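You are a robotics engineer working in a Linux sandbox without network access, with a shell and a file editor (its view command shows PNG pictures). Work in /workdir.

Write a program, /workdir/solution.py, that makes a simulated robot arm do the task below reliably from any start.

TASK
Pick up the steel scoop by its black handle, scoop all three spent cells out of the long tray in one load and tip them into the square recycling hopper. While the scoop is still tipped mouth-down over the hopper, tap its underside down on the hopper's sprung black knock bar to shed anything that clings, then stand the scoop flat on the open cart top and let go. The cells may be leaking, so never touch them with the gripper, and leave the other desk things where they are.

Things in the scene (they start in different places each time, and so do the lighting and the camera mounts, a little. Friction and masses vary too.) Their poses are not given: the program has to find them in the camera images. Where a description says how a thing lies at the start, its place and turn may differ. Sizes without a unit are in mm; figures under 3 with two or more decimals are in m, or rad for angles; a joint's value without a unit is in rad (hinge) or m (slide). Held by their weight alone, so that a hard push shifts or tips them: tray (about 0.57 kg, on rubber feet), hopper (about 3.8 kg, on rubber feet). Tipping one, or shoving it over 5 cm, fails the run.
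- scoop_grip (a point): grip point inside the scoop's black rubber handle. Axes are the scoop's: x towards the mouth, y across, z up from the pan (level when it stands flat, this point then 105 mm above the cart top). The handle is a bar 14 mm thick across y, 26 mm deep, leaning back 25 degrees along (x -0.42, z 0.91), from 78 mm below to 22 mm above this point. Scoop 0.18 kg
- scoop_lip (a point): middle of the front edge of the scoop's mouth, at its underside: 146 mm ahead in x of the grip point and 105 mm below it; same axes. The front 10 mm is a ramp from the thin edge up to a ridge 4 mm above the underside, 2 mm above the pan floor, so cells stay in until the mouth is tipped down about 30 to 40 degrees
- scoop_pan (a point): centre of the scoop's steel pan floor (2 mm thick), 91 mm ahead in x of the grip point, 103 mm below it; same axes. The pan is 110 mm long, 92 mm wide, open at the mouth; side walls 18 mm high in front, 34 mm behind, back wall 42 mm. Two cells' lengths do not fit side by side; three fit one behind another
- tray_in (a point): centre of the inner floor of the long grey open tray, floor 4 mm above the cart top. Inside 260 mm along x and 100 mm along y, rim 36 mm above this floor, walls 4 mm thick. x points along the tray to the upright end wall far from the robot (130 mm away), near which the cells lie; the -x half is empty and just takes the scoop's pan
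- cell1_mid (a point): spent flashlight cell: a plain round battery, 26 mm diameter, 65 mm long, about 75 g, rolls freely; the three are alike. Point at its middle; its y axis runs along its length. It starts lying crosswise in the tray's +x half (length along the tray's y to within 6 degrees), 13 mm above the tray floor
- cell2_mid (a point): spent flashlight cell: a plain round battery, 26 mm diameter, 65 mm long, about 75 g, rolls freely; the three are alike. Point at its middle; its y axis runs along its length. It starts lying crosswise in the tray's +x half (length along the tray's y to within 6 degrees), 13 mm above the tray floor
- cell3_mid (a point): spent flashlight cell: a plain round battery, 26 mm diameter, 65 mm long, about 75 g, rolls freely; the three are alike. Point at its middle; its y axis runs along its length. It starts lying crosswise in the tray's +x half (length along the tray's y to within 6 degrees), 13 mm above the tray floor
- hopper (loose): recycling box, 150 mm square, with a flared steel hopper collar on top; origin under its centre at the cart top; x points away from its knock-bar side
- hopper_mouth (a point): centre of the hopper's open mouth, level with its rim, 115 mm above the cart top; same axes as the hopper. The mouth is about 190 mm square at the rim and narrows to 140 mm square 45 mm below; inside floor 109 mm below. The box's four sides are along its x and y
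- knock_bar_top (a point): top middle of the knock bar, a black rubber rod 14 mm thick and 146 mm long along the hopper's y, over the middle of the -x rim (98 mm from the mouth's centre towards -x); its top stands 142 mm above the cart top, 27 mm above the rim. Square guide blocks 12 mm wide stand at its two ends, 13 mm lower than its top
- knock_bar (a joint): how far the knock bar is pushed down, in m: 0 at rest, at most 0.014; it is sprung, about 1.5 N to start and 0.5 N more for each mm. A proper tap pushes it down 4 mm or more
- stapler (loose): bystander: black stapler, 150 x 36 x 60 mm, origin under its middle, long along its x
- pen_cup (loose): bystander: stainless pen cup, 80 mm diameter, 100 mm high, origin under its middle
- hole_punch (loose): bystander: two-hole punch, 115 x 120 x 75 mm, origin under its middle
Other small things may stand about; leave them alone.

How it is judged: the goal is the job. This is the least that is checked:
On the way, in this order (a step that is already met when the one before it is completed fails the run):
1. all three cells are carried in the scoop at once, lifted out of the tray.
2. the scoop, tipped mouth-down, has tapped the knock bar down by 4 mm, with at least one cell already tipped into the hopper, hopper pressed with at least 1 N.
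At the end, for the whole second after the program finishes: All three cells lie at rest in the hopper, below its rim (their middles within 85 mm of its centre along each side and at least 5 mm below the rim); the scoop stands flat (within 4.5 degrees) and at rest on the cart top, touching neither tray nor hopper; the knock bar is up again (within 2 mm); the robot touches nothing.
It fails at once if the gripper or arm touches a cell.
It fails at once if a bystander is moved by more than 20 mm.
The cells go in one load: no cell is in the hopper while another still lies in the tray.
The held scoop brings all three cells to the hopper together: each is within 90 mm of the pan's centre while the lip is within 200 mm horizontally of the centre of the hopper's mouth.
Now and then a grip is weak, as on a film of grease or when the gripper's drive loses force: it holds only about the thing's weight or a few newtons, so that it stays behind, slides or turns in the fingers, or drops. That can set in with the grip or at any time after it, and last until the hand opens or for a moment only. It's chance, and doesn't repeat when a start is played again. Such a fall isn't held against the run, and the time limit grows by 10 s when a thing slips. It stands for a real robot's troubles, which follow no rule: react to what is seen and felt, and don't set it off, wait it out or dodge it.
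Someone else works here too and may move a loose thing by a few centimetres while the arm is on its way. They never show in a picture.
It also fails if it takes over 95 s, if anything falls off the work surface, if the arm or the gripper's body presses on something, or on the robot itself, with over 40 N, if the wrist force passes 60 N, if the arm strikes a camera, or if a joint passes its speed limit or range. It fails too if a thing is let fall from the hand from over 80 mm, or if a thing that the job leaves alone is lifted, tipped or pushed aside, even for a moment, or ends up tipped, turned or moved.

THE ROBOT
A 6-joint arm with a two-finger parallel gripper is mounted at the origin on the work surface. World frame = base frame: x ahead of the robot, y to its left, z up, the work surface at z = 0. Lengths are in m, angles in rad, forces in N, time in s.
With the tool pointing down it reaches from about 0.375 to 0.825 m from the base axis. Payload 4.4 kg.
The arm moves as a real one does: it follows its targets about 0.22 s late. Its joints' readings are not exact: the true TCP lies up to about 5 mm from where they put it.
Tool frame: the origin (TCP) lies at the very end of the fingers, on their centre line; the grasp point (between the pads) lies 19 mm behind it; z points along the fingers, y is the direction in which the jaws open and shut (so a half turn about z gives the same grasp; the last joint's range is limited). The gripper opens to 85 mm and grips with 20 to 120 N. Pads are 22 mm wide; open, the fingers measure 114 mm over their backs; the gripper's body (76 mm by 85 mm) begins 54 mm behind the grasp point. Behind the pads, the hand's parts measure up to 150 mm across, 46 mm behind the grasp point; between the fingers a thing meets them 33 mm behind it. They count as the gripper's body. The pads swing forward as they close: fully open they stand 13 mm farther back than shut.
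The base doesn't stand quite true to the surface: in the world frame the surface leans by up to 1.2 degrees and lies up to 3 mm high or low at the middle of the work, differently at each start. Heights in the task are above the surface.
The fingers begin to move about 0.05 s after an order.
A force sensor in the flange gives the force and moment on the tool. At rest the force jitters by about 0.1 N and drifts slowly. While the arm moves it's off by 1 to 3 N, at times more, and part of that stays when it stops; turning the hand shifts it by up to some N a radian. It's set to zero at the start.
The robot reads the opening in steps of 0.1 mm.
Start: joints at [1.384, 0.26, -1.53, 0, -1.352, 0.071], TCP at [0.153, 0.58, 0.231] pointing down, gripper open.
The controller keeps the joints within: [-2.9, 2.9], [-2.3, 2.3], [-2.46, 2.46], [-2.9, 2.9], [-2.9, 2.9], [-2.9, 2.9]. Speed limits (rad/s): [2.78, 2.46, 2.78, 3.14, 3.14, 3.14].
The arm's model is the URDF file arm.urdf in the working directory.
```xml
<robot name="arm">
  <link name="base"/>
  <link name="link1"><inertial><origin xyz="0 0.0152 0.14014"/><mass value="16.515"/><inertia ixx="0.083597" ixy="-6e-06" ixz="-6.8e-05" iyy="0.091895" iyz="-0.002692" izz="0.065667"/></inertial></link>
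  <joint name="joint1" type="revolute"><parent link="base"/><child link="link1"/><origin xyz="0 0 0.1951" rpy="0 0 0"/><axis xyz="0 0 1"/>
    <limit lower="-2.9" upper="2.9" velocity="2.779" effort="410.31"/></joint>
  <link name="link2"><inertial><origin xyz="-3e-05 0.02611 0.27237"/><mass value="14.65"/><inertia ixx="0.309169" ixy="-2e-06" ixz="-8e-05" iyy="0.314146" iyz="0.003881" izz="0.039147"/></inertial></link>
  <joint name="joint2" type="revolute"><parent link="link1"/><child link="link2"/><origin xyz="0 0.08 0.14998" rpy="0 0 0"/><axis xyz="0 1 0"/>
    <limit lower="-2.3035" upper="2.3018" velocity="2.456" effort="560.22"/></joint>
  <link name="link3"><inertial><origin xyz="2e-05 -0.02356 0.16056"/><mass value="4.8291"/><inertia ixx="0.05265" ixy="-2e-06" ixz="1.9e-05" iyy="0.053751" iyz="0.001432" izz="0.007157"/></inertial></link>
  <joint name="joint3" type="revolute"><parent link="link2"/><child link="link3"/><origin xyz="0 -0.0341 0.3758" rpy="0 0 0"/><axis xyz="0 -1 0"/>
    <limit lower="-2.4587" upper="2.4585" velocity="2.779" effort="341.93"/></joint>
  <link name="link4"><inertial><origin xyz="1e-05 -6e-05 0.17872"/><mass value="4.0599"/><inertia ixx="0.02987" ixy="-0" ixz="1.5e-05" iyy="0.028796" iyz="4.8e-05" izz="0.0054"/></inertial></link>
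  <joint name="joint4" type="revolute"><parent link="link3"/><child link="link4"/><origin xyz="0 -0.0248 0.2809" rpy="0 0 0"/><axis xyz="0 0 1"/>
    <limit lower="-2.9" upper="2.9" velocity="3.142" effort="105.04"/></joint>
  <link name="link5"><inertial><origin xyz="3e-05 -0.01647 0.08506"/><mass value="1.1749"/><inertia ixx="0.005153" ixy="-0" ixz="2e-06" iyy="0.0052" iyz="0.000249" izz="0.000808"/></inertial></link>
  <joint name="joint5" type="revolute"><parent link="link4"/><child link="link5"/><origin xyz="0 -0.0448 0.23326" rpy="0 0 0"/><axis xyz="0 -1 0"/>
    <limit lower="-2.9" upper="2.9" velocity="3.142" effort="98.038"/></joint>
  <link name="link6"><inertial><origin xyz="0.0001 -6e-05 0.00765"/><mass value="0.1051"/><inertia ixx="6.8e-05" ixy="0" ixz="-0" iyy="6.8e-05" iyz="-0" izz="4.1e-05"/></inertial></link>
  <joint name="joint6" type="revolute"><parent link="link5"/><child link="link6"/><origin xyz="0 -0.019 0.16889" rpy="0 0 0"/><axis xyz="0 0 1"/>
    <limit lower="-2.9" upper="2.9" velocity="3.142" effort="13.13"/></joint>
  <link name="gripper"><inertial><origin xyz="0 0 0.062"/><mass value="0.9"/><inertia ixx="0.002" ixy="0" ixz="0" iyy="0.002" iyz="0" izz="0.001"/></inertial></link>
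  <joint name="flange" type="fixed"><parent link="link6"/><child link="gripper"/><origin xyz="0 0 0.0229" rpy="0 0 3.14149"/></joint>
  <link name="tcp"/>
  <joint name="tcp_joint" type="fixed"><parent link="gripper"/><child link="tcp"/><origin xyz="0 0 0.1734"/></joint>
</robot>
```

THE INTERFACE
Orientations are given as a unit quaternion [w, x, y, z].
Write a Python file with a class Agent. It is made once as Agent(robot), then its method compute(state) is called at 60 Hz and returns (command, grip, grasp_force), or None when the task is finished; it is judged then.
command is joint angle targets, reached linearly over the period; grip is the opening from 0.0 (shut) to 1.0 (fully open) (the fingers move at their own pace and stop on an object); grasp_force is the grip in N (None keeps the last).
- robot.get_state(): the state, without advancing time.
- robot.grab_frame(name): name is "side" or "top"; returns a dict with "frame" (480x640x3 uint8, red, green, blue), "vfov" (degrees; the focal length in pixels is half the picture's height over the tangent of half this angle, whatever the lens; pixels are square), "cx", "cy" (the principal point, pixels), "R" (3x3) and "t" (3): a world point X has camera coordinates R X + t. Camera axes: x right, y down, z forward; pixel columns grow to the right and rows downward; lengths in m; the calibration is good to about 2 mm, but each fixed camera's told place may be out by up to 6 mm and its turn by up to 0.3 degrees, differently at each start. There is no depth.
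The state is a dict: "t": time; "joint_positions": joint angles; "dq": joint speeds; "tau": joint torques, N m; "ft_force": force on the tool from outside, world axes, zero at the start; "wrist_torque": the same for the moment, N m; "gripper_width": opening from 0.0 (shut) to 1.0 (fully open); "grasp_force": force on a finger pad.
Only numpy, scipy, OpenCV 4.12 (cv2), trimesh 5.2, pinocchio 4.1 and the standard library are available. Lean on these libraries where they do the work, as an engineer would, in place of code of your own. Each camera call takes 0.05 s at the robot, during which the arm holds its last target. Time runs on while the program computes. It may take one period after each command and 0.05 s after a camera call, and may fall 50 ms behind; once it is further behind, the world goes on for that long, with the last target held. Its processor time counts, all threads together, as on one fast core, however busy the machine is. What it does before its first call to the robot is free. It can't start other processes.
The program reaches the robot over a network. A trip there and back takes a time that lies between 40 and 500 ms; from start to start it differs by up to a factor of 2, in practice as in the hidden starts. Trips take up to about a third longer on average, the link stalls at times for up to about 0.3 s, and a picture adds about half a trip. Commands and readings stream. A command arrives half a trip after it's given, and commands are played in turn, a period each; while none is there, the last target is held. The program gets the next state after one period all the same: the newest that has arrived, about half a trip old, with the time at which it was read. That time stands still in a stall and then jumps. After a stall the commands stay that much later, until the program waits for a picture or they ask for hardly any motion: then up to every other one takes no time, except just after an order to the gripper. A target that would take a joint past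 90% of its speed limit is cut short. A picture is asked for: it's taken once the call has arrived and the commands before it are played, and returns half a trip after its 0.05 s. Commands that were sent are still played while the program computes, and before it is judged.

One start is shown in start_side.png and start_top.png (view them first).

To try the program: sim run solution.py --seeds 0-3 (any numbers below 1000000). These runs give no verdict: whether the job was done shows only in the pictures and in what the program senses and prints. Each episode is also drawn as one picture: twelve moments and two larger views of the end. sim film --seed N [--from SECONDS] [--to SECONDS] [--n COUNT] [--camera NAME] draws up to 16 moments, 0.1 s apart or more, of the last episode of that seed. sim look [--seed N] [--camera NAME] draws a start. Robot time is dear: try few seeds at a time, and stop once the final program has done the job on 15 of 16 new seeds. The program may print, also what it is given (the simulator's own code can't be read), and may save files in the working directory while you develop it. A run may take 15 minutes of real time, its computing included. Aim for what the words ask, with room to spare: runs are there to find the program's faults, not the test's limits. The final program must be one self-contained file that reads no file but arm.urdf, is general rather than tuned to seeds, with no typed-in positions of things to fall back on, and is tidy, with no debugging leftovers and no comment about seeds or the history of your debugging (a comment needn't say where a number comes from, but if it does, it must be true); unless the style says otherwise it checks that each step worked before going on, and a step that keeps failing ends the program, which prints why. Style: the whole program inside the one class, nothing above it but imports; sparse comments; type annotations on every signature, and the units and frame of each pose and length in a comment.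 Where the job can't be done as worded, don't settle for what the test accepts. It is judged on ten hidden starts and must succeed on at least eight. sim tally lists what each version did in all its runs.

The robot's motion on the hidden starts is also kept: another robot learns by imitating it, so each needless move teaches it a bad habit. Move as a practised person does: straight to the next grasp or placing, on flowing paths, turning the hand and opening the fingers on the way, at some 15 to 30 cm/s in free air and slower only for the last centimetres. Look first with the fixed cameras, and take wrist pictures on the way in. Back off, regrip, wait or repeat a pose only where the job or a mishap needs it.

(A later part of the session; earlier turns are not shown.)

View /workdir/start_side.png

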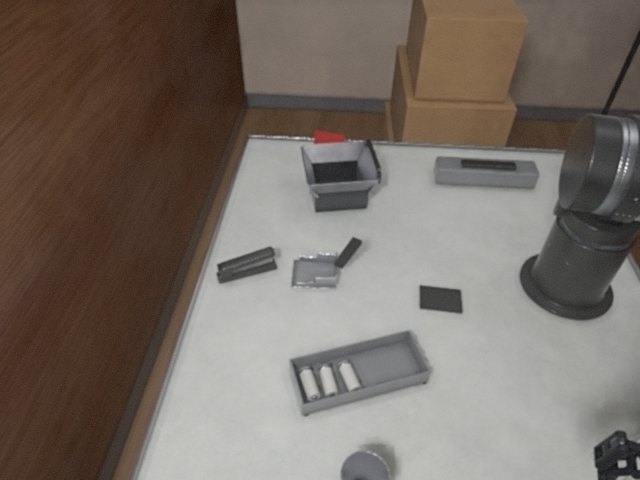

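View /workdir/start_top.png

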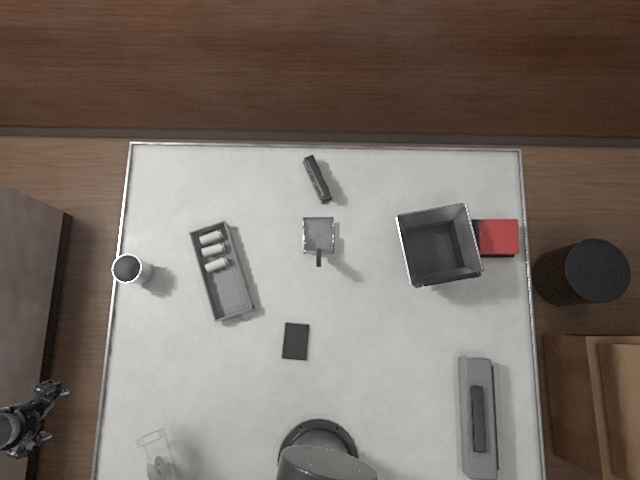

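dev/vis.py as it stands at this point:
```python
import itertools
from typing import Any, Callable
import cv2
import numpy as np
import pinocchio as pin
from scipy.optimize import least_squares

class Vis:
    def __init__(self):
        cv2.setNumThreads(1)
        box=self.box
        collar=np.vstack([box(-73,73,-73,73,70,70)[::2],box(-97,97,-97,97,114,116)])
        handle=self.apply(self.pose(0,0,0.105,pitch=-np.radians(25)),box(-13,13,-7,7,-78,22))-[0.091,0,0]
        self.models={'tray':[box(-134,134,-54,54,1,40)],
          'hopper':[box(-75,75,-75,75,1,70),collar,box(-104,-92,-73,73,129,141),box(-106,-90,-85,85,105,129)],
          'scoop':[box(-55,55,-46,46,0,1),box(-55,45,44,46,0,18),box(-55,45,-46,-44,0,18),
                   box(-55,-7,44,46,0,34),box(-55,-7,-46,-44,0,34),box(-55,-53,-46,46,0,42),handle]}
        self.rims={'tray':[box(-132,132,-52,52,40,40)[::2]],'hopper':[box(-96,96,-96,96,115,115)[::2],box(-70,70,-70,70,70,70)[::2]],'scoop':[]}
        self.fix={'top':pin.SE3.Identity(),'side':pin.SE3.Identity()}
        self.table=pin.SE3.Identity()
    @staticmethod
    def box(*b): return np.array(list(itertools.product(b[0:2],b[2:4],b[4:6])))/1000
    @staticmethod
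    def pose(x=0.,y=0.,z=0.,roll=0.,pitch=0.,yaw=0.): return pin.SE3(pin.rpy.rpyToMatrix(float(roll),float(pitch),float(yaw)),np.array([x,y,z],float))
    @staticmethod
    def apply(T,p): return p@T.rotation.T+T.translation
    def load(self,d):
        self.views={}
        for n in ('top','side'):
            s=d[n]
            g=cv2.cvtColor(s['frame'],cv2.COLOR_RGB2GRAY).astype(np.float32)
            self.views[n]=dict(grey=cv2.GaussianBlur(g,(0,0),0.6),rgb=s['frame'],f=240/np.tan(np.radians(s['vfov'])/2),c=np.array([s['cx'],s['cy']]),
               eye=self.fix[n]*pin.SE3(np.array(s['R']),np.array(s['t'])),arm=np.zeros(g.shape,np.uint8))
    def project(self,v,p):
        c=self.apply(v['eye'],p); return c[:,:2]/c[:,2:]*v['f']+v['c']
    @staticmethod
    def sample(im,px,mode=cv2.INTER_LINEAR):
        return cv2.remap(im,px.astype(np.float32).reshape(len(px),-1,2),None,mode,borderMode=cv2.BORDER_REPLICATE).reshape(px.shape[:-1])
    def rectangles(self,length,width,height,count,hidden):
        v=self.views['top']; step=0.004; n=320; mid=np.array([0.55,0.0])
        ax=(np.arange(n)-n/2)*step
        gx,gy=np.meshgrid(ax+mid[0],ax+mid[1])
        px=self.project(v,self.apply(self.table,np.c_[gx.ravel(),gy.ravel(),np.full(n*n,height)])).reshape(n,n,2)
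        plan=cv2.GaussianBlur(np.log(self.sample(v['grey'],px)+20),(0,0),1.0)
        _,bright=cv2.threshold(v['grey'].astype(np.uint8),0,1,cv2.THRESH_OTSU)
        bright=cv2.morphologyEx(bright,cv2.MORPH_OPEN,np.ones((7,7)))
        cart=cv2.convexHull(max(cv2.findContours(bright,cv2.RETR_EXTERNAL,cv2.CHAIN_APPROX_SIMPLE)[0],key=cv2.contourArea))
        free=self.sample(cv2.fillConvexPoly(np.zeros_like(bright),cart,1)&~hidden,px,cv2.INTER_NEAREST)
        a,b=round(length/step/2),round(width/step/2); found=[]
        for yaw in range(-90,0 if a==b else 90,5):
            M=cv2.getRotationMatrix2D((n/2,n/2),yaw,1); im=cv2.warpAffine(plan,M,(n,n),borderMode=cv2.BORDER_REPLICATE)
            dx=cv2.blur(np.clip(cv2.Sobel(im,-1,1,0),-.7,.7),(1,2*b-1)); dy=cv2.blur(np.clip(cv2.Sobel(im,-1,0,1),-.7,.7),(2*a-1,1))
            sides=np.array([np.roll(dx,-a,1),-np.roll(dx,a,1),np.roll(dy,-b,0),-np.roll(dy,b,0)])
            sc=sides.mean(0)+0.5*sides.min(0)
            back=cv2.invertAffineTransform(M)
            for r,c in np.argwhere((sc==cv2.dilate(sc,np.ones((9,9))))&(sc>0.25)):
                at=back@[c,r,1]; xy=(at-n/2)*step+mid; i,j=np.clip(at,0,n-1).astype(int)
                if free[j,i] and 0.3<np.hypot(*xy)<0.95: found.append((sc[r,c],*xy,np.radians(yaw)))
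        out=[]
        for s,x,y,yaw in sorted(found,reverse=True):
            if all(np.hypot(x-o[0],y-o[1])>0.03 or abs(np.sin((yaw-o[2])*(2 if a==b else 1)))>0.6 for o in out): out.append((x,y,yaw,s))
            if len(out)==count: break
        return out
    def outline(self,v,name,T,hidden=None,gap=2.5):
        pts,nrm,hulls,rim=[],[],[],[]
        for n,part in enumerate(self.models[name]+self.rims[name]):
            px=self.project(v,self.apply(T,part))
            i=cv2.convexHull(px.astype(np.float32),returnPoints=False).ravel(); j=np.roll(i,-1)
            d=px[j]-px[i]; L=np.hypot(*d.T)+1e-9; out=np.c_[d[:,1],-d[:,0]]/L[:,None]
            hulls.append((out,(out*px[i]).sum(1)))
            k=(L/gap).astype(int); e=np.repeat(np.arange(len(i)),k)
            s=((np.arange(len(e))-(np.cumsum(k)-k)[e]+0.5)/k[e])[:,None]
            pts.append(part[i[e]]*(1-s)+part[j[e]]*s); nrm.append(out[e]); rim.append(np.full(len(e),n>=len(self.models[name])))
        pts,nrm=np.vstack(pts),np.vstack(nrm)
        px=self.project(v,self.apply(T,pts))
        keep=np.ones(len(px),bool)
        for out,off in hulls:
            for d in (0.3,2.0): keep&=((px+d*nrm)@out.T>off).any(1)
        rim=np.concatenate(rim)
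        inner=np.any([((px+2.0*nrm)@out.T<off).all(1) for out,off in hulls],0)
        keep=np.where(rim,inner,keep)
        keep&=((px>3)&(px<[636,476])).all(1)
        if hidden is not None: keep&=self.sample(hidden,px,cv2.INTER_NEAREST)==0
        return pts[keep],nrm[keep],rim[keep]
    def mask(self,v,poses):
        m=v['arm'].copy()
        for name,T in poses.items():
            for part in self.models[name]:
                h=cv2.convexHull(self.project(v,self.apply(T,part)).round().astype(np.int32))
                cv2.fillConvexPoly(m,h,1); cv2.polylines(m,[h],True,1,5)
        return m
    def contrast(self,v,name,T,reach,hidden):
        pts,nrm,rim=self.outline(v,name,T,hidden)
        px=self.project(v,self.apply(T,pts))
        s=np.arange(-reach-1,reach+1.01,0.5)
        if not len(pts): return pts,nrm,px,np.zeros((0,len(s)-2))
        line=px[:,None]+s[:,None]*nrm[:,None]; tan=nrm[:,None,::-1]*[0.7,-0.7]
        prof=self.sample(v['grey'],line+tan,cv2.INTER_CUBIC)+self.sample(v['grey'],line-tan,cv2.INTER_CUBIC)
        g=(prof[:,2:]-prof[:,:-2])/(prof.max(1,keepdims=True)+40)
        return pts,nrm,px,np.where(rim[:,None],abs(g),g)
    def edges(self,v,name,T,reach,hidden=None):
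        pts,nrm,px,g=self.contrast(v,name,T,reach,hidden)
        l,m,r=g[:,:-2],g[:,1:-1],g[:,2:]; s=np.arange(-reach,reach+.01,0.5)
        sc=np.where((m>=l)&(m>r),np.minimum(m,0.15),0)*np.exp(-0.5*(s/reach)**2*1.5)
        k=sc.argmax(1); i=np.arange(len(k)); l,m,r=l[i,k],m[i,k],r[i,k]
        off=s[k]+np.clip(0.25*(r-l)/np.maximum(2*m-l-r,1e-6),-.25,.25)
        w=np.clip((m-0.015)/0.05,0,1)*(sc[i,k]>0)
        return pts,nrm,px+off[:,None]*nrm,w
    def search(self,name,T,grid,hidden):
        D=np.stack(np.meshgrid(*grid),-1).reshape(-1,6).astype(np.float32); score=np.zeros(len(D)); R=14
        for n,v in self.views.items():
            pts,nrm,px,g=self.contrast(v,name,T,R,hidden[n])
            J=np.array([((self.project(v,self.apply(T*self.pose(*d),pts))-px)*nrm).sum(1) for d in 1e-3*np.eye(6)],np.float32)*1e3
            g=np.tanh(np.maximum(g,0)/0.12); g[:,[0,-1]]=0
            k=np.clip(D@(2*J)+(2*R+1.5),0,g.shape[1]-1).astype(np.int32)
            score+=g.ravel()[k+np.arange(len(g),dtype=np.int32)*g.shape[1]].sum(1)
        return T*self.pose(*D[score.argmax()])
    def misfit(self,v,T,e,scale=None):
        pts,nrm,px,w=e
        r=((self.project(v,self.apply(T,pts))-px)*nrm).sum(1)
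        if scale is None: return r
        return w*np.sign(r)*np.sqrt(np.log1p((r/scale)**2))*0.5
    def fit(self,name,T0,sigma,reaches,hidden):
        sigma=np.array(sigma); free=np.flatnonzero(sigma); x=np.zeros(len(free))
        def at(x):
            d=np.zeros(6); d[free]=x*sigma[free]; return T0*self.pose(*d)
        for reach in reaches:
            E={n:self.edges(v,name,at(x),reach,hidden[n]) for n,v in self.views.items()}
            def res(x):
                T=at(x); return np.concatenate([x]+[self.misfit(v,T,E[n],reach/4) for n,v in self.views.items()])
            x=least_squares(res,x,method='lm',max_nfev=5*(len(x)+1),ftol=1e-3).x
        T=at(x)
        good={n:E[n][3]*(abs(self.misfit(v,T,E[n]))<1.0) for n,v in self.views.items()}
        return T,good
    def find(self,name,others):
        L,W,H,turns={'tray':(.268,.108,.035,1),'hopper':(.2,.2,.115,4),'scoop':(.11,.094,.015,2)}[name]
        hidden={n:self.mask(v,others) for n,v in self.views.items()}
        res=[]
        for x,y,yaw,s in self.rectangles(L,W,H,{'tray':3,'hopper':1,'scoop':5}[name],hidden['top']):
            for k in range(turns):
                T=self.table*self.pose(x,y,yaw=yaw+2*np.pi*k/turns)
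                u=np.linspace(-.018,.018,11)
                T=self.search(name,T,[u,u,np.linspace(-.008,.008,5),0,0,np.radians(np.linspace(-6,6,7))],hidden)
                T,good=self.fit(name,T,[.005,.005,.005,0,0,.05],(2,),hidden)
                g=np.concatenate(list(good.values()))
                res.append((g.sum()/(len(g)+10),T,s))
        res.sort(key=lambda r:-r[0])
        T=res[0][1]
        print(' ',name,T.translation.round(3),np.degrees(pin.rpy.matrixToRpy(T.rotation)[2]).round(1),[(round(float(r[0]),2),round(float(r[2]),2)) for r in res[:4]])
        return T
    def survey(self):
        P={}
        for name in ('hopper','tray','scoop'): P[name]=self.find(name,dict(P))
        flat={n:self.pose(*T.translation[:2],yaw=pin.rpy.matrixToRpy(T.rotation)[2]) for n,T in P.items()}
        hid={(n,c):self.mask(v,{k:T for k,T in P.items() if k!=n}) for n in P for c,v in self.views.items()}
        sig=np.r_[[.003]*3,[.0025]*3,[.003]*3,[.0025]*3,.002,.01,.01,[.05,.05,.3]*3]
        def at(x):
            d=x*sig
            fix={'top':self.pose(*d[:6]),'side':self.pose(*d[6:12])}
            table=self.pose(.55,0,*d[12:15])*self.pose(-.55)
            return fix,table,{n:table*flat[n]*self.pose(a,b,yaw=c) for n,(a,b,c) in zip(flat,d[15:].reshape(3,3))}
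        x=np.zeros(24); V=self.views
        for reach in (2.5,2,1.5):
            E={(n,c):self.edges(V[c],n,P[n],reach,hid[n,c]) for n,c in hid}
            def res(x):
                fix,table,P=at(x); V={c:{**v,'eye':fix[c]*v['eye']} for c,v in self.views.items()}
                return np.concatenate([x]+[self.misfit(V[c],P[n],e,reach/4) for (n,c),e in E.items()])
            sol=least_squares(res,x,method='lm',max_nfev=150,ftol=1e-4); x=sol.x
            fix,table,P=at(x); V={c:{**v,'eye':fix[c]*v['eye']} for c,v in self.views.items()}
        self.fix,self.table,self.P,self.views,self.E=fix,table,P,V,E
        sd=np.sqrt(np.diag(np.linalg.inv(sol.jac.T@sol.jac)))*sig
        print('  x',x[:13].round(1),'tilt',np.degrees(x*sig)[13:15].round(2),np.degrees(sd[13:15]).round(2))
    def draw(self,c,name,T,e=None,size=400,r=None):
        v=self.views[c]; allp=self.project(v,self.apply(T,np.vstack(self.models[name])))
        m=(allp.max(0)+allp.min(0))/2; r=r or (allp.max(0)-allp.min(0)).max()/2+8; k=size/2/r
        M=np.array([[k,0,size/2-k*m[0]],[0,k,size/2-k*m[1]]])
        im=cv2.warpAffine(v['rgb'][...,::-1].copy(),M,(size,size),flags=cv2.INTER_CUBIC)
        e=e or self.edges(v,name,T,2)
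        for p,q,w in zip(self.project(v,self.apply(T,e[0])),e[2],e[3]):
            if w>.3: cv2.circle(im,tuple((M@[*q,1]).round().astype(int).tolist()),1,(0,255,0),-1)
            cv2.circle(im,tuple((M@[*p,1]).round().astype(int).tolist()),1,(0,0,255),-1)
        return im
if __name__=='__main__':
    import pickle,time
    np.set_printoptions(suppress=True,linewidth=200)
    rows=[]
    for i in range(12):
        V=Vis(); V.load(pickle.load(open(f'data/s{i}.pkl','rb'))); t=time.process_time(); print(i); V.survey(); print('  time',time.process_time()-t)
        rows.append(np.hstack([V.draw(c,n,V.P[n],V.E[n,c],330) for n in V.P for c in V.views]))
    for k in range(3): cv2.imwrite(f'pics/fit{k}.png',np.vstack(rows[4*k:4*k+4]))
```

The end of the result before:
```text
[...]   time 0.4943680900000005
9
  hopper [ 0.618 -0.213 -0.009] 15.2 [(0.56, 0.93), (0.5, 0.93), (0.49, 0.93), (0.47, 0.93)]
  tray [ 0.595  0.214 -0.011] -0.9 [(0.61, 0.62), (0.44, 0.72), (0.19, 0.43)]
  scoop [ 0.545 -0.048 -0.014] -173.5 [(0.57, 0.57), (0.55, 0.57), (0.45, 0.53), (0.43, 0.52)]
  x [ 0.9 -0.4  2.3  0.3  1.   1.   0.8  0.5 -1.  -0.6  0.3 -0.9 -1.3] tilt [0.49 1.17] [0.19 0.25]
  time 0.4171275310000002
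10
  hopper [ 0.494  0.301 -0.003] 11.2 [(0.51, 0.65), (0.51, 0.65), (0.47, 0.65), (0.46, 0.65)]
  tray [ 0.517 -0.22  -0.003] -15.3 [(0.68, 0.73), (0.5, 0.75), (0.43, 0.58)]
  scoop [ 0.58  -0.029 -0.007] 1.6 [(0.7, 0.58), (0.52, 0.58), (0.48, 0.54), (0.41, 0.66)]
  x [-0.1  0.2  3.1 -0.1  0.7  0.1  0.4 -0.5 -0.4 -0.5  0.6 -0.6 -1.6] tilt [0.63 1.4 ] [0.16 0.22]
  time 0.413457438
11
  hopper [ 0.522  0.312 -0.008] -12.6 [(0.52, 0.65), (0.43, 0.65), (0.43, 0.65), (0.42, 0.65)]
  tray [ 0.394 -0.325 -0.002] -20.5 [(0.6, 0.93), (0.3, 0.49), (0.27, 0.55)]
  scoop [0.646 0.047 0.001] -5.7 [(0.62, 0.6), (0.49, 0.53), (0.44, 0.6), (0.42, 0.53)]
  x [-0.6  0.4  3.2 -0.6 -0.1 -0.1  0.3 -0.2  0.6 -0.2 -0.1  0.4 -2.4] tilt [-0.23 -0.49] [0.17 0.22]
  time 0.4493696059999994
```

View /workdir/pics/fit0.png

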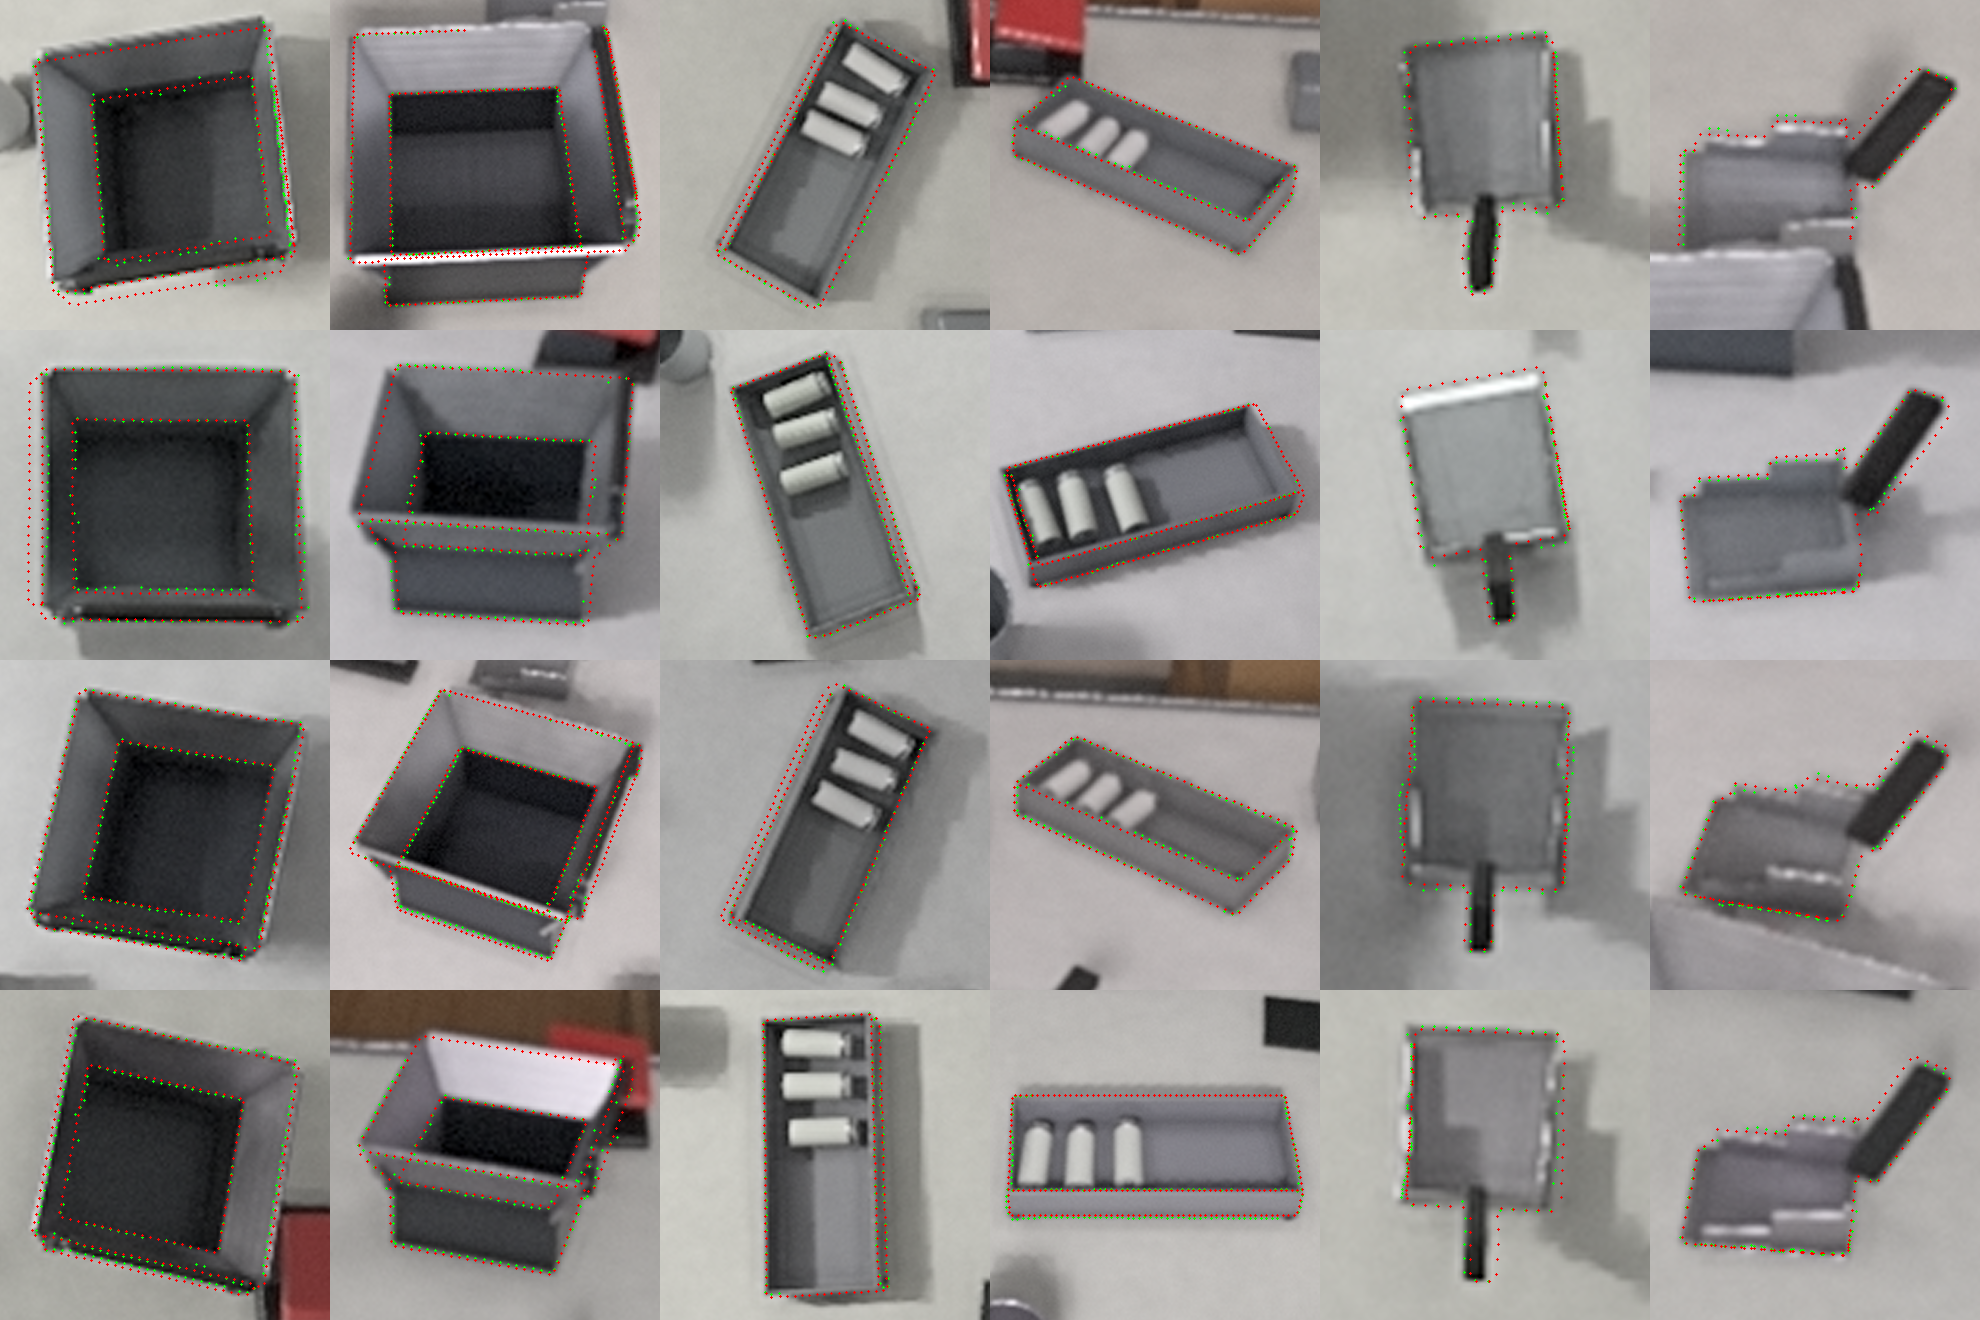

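```bash
cd /workdir; cat > dev/dist.py <<'E'
import pickle,numpy as np,cv2
from scipy.optimize import least_squares
from scipy.ndimage import map_coordinates
for n in ('top','side'):
  for i in range(12):
    s=pickle.load(open(f'data/s{i}.pkl','rb'))[n]; f=240/np.tan(np.radians(s['vfov'])/2); c=np.array([s['cx'],s['cy']])
    im=s['frame'].astype(np.float32); g=cv2.GaussianBlur(im[...,2]/(im[...,0]+3),(0,0),.8)
    b=((g>.8)&(im[...,2]>40)).astype(np.uint8) if 0 else (cv2.GaussianBlur(im[...,2],(0,0),1.5)>105).astype(np.uint8)
    b=cv2.morphologyEx(b,cv2.MORPH_CLOSE,np.ones((5,5)))
    C=max(cv2.findContours(b,0,1)[0],key=cv2.contourArea); A=cv2.approxPolyDP(C,5,True)[:,0]; C=C[:,0]
    out=[]
    for a,e in zip(A,np.roll(A,-1,0)):
        L=np.linalg.norm(e-a)
        if L<220 or min(a[1],e[1])>474 or min(a[0],e[0])>634: continue
        d=(e-a)/L; nr=np.array([-d[1],d[0]]); u=(C-a)@d; P=C[(abs((C-a)@nr)<6)&(u>10)&(u<L-10)]
        p=(P-c)/f
        def r(x):
            q=p*(1-x[0]*(p**2).sum(1,keepdims=True)); return f*(q@nr+x[1]*(q@d)-x[2])
        x=least_squares(r,[0,0,p[0]@nr],loss='soft_l1',f_scale=.5); out.append((tuple(((a+e)//2).tolist()),round(float(x.x[0]),3),round(float(np.std(x.fun)),2)))
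    print(n,i,s['vfov'],out)
E
python3 dev/dist.py; cat > dev/m3.py <<'E'
import pickle,numpy as np,cv2
D=[pickle.load(open(f'data/s{i}.pkl','rb')) for i in range(12)]
def crop(i,n,x,y,r): return cv2.resize(D[i][n]['frame'][y-r:y+r,x-r:x+r],(720,720),interpolation=cv2.INTER_NEAREST)
cv2.imwrite('pics/z.png',np.hstack([crop(2,'top',446,282,60),crop(3,'top',238,278,60)])[...,::-1])
print(D[3]['top']['frame'][295:310,208:275,1].mean(0).round())
E
python3 dev/m3.py
```

View /workdir/pics/z.png

```text
top 0 58.09149430622831 [((314, 149), 0.065, 0.49), ((101, 315), -0.045, 0.72)]
top 1 58.09149430622831 [((111, 319), -0.042, 0.56), ((532, 313), 0.01, 0.75)]
top 2 58.09149430622831 [((111, 301), 0.0, 0.0), ((532, 308), -0.041, 0.37)]
top 3 58.09149430622831 [((117, 284), -0.03, 0.33), ((329, 145), 0.011, 0.53)]
top 4 58.09149430622831 [((107, 300), -0.03, 0.33), ((527, 327), -0.018, 1.77), ((331, 156), 0.032, 0.4)]
top 5 58.09149430622831 [((113, 321), 0.068, 0.99), ((545, 366), -0.014, 1.14)]
top 6 58.09149430622831 [((102, 314), -0.037, 0.34), ((317, 152), -0.027, 0.44)]
top 7 58.09149430622831 [((104, 306), -0.051, 0.3), ((531, 326), 0.011, 1.52), ((334, 153), -0.042, 0.37)]
top 8 58.09149430622831 [((304, 151), -0.006, 0.35), ((107, 323), -0.04, 0.25)]
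top 9 58.09149430622831 [((314, 152), 0.048, 0.51)]
top 10 58.09149430622831 [((104, 286), -0.083, 0.31), ((315, 144), 0.001, 0.56)]
top 11 58.09149430622831 [((107, 320), 0.021, 0.3), ((329, 152), 0.014, 0.51)]
side 0 52.7368973495424 [((185, 311), -0.124, 0.43)]
side 1 52.7368973495424 [((185, 313), -0.122, 0.89), ((285, 0), 0.0, 0.0)]
side 2 52.7368973495424 [((408, 152), -0.031, 0.47), ((169, 368), -0.36, 0.32)]
side 3 52.7368973495424 [((180, 314), -0.068, 0.49)]
side 4 52.7368973495424 [((182, 313), -0.007, 0.43)]
side 5 52.7368973495424 [((186, 317), -0.056, 0.46), ((263, 137), -0.105, 0.28)]
side 6 52.7368973495424 [((179, 314), 0.005, 0.46)]
side 7 52.7368973495424 [((181, 308), 0.041, 0.34)]
side 8 52.7368973495424 [((191, 311), -0.065, 0.35)]
side 9 52.7368973495424 [((188, 313), -0.135, 0.36), ((240, 0), 0.0, 0.0)]
side 10 52.7368973495424 [((190, 312), -0.0, 0.47)]
side 11 52.7368973495424 [((179, 303), -0.082, 0.4), ((259, 0), 0.0, 0.0)]
[200. 198. 195. 191. 193. 195. 193. 170. 110.  54.  53.  52.  60.  68.
  70.  68.  73.  78.  81.  85.  87.  88.  90.  94. 108. 130. 142. 142.
 141. 141. 142. 141. 141. 141. 142. 141. 142. 139. 137. 134. 131. 132.
 133. 132. 143. 134. 100.  88.  90. 101. 108. 108. 109. 114. 118. 121.
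 123. 125. 126. 128. 132. 138. 145. 157. 171. 184. 192.]
```

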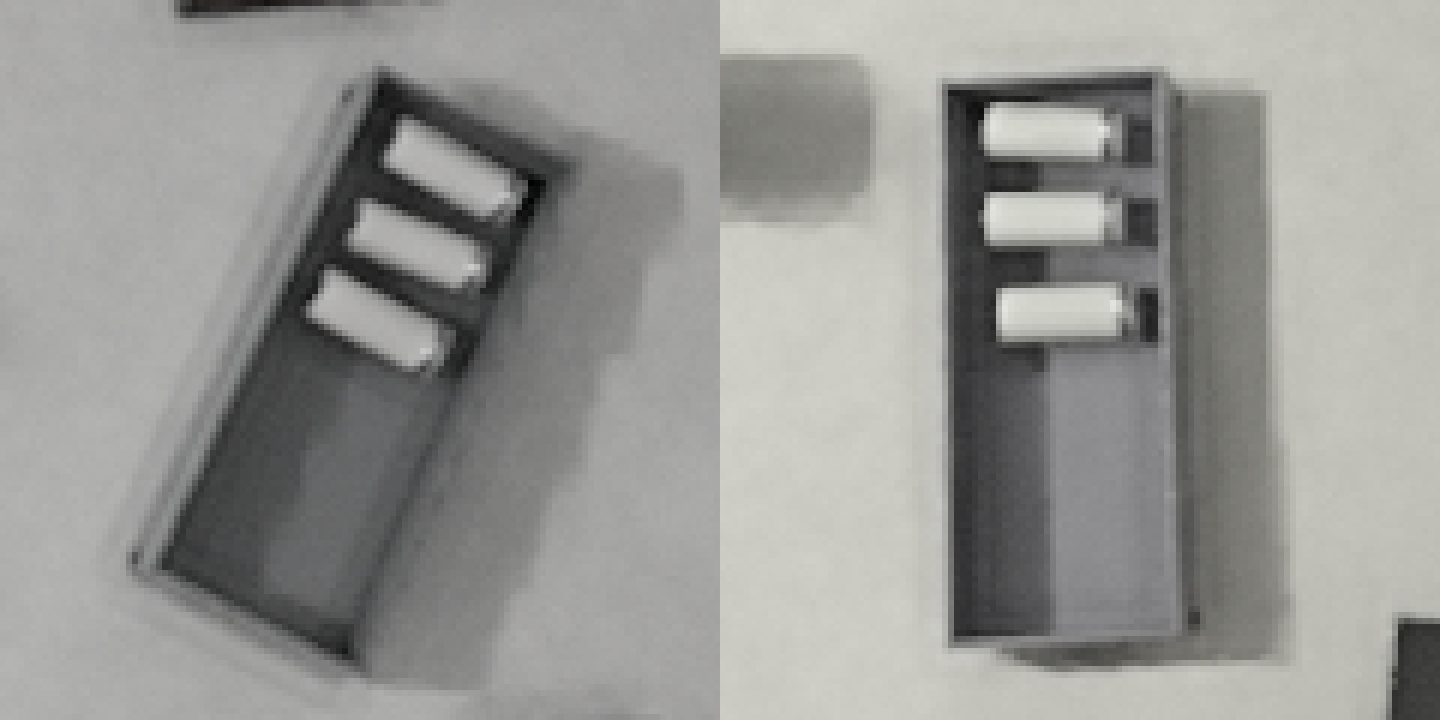

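```bash
cd /workdir; python3 - <<'E'
s=open('dev/vis.py').read()
s=s.replace("""                res.append((g.sum()/(len(g)+10),T,s))""","""                res.append((g.sum()/(len(g)+10)+0.5*self.black(name,T),T,s))""")
s=s.replace("""    def find(""","""    def black(self,name,T):
        if name=='tray': return 0
        a,b={'scoop':([-.066,0,.05],[-.098,0,.12]),'hopper':([-.098,-.065,.136],[-.098,.065,.136])}[name]
        r=[]
        for v in self.views.values():
            lev=np.percentile(v['grey'][160:400:4,200:480:4],75)
            r.append(np.clip((0.55-self.sample(v['grey'],self.project(v,self.apply(T,np.linspace(a,b,12))))/lev)/.4,0,1).mean())
        return np.mean(r)
    def find(""")
open('dev/vis.py','w').write(s)
E
OMP_NUM_THREADS=1 python3 dev/vis.py | grep -E "hopper|scoop"
cat > dev/p1.py <<'E'
import sys,pickle,time; sys.path.insert(0,'/workdir/dev')
import numpy as np, pinocchio as pin
from vis import Vis
class Agent(Vis):
    def __init__(s,robot):
        super().__init__(); s.robot=robot
        s.arm=pin.buildModelFromUrdf('arm.urdf'); s.data=s.arm.createData(); s.tcp=s.arm.getFrameId('tcp')
        s.script=s.run(); s.q=None; s.grip=1.; s.log=[]; s.pics=[]; s.tag=''
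    def fk(s,q):
        pin.framesForwardKinematics(s.arm,s.data,np.array(q)); return s.data.oMf[s.tcp].copy()
    def ik(s,T,q,n=3):
        for _ in range(n):
            e=pin.log6(s.fk(q).actInv(T)).vector; J=pin.computeFrameJacobian(s.arm,s.data,q,s.tcp)
            q=q+J.T@np.linalg.solve(J@J.T+1e-5*np.eye(6),e)
        return q
    def vec(s,T): return np.r_[T.translation,pin.rpy.matrixToRpy(T.rotation)]
    def compute(s,st):
        s.st=st
        if s.q is None: s.q=np.array(st['joint_positions'])
        try: next(s.script)
        except StopIteration:
            f='data/r_%d.pkl'%round(s.P['tray'].translation[0]*1000); pickle.dump((s.log,s.pics),open(f,'wb')); print(f); return None
        s.log.append(dict(st,cmd=s.vec(s.fk(s.q)*s.held),pos=s.vec(s.now()),tag=s.tag))
        return s.q,s.grip,100.
    def now(s): return s.fk(s.st['joint_positions'])*s.held
    def aim(s,T): s.q=s.ik(T*s.held.inverse(),s.q)
    def move(s,*legs):
        p=s.vec(s.fk(s.q)*s.held); P=np.array([p]+[s.vec(l[0]) for l in legs]); D=np.diff(P,axis=0)
        dur=np.array([l[1] for l in legs]); st=np.r_[0,np.cumsum(dur[:-1]-0.5*np.minimum(dur[:-1],dur[1:]))]
        for t in np.arange(1,(st+dur).max()*60+1)/60:
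            u=np.clip((t-st)/dur,0,1); s.aim(s.pose(*(p+(u**3*(10-15*u+6*u*u))@D))); yield
    def wait(s,t):
        for _ in range(int(t*60)): yield
    def look(s):
        d={n:s.robot.grab_frame(n) for n in ('top','side')}; s.st=s.robot.get_state(); d['st']=s.st; d['tag']=s.tag
        if hasattr(s,'held'): d['now']=s.now().homogeneous
        s.pics.append(d); s.load(d)
    def run(s):
        s.look(); s.survey(); P=s.P; pose=s.pose; rad=np.radians
        lean=rad(5)
        g=pose(-.091,0,.107,pitch=-lean)*pose(pitch=np.pi)*pose(z=.019)
        if (P['scoop']*g).rotation[:,0]@(pose(yaw=-s.q[0])*s.fk(s.q)).rotation[:,0]<0: g=g*pose(yaw=np.pi); print('flip')
        s.held=g.inverse(); s.grip=.7
        s.tag='pre'; yield from s.move((P['scoop']*pose(z=.1),2.8),(P['scoop']*pose(z=.055),.6)); yield from s.wait(.3); s.look()
        s.tag='down'; yield from s.move((P['scoop'],.8)); s.grip=0; s.tag='close'; yield from s.wait(1.2); s.look()
        T=P['tray']*pose(z=.004)
        def lip(x,z,p,y=0): return T*pose(x,y,z,pitch=rad(p))*pose(-.055)
        s.tag='carry'; yield from s.move((P['scoop']*pose(z=.08),.8),(lip(-.0,.06,10),1.6)); yield from s.wait(.4); s.look()
        hid={n:v['arm'] for n,v in s.views.items()}; u=np.linspace(-.01,.01,11)
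        S=s.search('scoop',s.now(),[u,u,u,0,0,0],hid); S,_=s.fit('scoop',S,[.003]*3+[0]*3,(2,1.5),hid); print('held',s.vec(s.now().actInv(S)).round(4))
        s.held=s.fk(s.st['joint_positions']).actInv(S)
        s.tag='in'; yield from s.move((lip(0,.05,10),.4),(lip(0,.012,5),1.2)); yield from s.wait(.5)
        s.tag='touch'; f0=np.array(s.st['ft_force']); z=.012
        while s.st['ft_force'][2]-f0[2]<2 and z>-.012: z-=.01/60; s.aim(lip(0,z,5)); yield
        z=T.actInv(s.now()*pose(.055)).translation[2]; print('floor',z); s.tag='rest'
        yield from s.move((lip(0,z,5),.1)); yield from s.wait(.6); s.look()
        s.tag='slide'; x=0
        while x<.138:
            x+=(.04 if x<.11 else .015)/60; f=T.rotation.T@(s.st['ft_force']-f0)
            z+=np.clip(f[2]-2,-3,6)*.0006/60
            if np.linalg.norm(f)>25: break
            s.aim(lip(x,z,np.interp(x,[0,.05],[5,3]))); yield
        s.tag='end'; yield from s.wait(.5); s.look()
        s.tag='lift'; yield from s.move((lip(x-.003,z+.025,-10),.8),(lip(x-.02,.16,-10),1.2)); yield from s.wait(.5); s.look()
        H=P['hopper']
        def bar(h,p): return H*pose(-.098,0,.135+h,pitch=rad(p))*pose(.02,0,.007)
        s.tag='go'; yield from s.move((bar(.035,-10),2.5)); yield from s.wait(.4); s.look()
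        s.tag='tip'; yield from s.move((bar(.02,48),1.5)); yield from s.wait(.7); s.look()
        s.tag='tap'; yield from s.move((bar(-.009,48),1.)); yield from s.wait(.4); s.look(); yield from s.move((bar(.03,48),.6),(bar(.04,0),1.2))
        s.tag='back'; yield from s.move((P['scoop']*pose(z=.18),1.5),(P['scoop'],1.5)); yield from s.wait(.5); s.grip=.7; yield from s.wait(.6); yield from s.move((P['scoop']*pose(z=.08),.7))
E
cat > dev/plot.py <<'E'
import pickle,sys,numpy as np,cv2
def plot(f,a=0,b=99,out='pics/plot.png'):
    L=[l for l in pickle.load(open(f,'rb'))[0] if a<=l['t']<=b]; t=np.array([l['t'] for l in L]); G=lambda k:np.array([l[k] for l in L]).reshape(len(L),-1)
    rows=[('F',G('ft_force')),('M',G('wrist_torque')),('z cmd,pos mm',1e3*np.c_[G('cmd')[:,2],G('pos')[:,2]]),('speed',np.linalg.norm(np.gradient(G('cmd')[:,:3],axis=0),axis=1)[:,None].clip(0,.01)*60),('grasp N, width mm',np.c_[G('grasp_force'),85*G('gripper_width')])]
    if 'extra' in L[0]: rows.append(('extra',G('extra')))
    W,H=1700,230; im=np.full((H*len(rows),W,3),255,np.uint8); X=(60+(t-t[0])/(t[-1]-t[0])*(W-70))
    for r,(n,y) in enumerate(rows):
        lo,hi=y.min(),y.max()+1e-9; Y=lambda v:H*r+H-15-(v-lo)/(hi-lo)*(H-35)
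        for v in np.linspace(lo,hi,6): cv2.line(im,(60,int(Y(v))),(W,int(Y(v))),(225,)*3); cv2.putText(im,'%.2f'%v,(0,int(Y(v))),0,.42,(0,0,0))
        for k in range(y.shape[1]): cv2.polylines(im,[np.c_[X,Y(y[:,k])].astype(np.int32)],False,[(0,0,255),(0,160,0),(255,0,0)][k])
        cv2.putText(im,n,(70,H*r+28),0,.55,(0,0,0))
    for i in range(len(L)):
        if i==0 or L[i]['tag']!=L[i-1]['tag']: cv2.line(im,(int(X[i]),0),(int(X[i]),len(im)),(170,)*3); cv2.putText(im,L[i]['tag'],(int(X[i]),12),0,.42,(0,0,0)); cv2.putText(im,'%.1f'%t[i],(int(X[i]),H+5),0,.42,(0,0,0))
    cv2.imwrite(out,im)
if __name__=='__main__': plot(sys.argv[1],*map(float,sys.argv[2:4]),*sys.argv[4:])
E
sim run dev/p1.py --seeds 7
```

```text
  hopper [0.558 0.339 0.002] 8.2 [(0.75, 0.69), (0.65, 0.69), (0.51, 0.69), (0.5, 0.69)]
  scoop [ 0.521  0.106 -0.011] 3.2 [(0.94, 0.66), (0.48, 0.49), (0.48, 0.52), (0.47, 0.52)]
  hopper [ 0.607 -0.17   0.003] -1.5 [(0.86, 1.03), (0.83, 1.03), (0.56, 1.03), (0.56, 1.03)]
  scoop [0.551 0.067 0.011] 8.3 [(0.94, 0.58), (0.46, 0.54), (0.45, 0.58), (0.34, 0.54)]
  hopper [ 0.62   0.251 -0.006] -15.0 [(1.02, 0.86), (0.87, 0.86), (0.69, 0.86), (0.63, 0.86)]
  scoop [ 0.621 -0.017 -0.01 ] -8.3 [(1.14, 0.6), (0.48, 0.55), (0.44, 0.68), (0.44, 0.6)]
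  hopper [ 0.542 -0.337 -0.008] -12.2 [(0.81, 0.63), (0.76, 0.63), (0.58, 0.63), (0.5, 0.63)]
  scoop [ 0.572 -0.029 -0.003] -2.1 [(1.08, 0.58), (0.55, 0.49), (0.51, 0.58), (0.44, 0.54)]
  hopper [ 0.618  0.134 -0.004] -11.1 [(0.81, 0.71), (0.71, 0.71), (0.56, 0.71), (0.55, 0.71)]
  scoop [ 0.558 -0.079  0.005] -18.9 [(0.97, 0.79), (0.65, 0.67), (0.55, 0.67), (0.53, 0.52)]
  hopper [ 0.648 -0.218 -0.01 ] -15.3 [(0.95, 0.77), (0.82, 0.77), (0.7, 0.77), (0.52, 0.77)]
  scoop [ 0.507  0.098 -0.001] 14.4 [(1.03, 0.67), (0.5, 0.67), (0.42, 0.53), (0.41, 0.5)]
  hopper [ 0.519  0.32  -0.002] -5.3 [(0.91, 0.74), (0.62, 0.74), (0.53, 0.74), (0.49, 0.74)]
  scoop [ 0.618  0.071 -0.003] 1.8 [(1.09, 0.67), (0.64, 0.51), (0.63, 0.51), (0.57, 0.52)]
  hopper [ 0.503 -0.206 -0.01 ] 11.3 [(1.03, 0.71), (0.75, 0.71), (0.64, 0.71), (0.59, 0.71)]
  scoop [ 0.576  0.058 -0.003] -21.6 [(1.12, 0.88), (0.52, 0.62), (0.48, 0.62), (0.47, 0.51)]
  hopper [0.487 0.183 0.006] -3.9 [(0.89, 0.6), (0.58, 0.6), (0.53, 0.6), (0.51, 0.6)]
  scoop [ 0.529 -0.008  0.003] -11.8 [(1.03, 0.58), (0.59, 0.66), (0.59, 0.53), (0.58, 0.53)]
  hopper [ 0.618 -0.213 -0.009] 15.2 [(0.88, 0.93), (0.66, 0.93), (0.51, 0.93), (0.49, 0.93)]
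  scoop [ 0.546 -0.046 -0.013] 7.7 [(0.87, 0.57), (0.62, 0.57), (0.45, 0.53), (0.44, 0.52)]
  hopper [ 0.494  0.301 -0.003] 11.2 [(0.71, 0.65), (0.64, 0.65), (0.53, 0.65), (0.46, 0.65)]
  scoop [ 0.58  -0.029 -0.007] 1.6 [(0.9, 0.58), (0.52, 0.58), (0.49, 0.66), (0.48, 0.54)]
  hopper [ 0.522  0.312 -0.008] -12.6 [(0.69, 0.65), (0.57, 0.65), (0.49, 0.65), (0.43, 0.65)]
  scoop [0.646 0.047 0.001] -5.7 [(0.84, 0.6), (0.5, 0.53), (0.46, 0.6), (0.44, 0.53)]
seed 7: ran (34.17 s, 0.61 s of it while the program computed)
  peaks (forces smoothed over 0.04 s; joint_speed as a share of its limit): {'wrist_N': 27.2, 'joint_speed': 0.57}
  printed:
      hopper [ 0.503 -0.206 -0.01 ] 11.3 [(1.03, 0.71), (0.75, 0.71), (0.64, 0.71), (0.59, 0.71)]
      tray [ 0.556  0.263 -0.002] -2.3 [(0.78, 0.8), (0.49, 0.82), (0.23, 0.42)]
      scoop [ 0.576  0.058 -0.003] -21.6 [(1.12, 0.88), (0.52, 0.62), (0.48, 0.62), (0.47, 0.51)]
      x [ 0.1  0.5  2.1 -0.4 -0.4  0.3  0.   0.3  0.2 -0.1 -0.1 -0.1 -1.7] tilt [0.91 0.02] [0.15 0.2 ]
    flip
    held [ 0.0003 -0.01   -0.0038 -0.     -0.      0.    ]
    floor 0.012028702373512693
    data/r_556.pkl
seed 7 drawn, picture: /workdir/pics/film_13_7.png
1 run
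```

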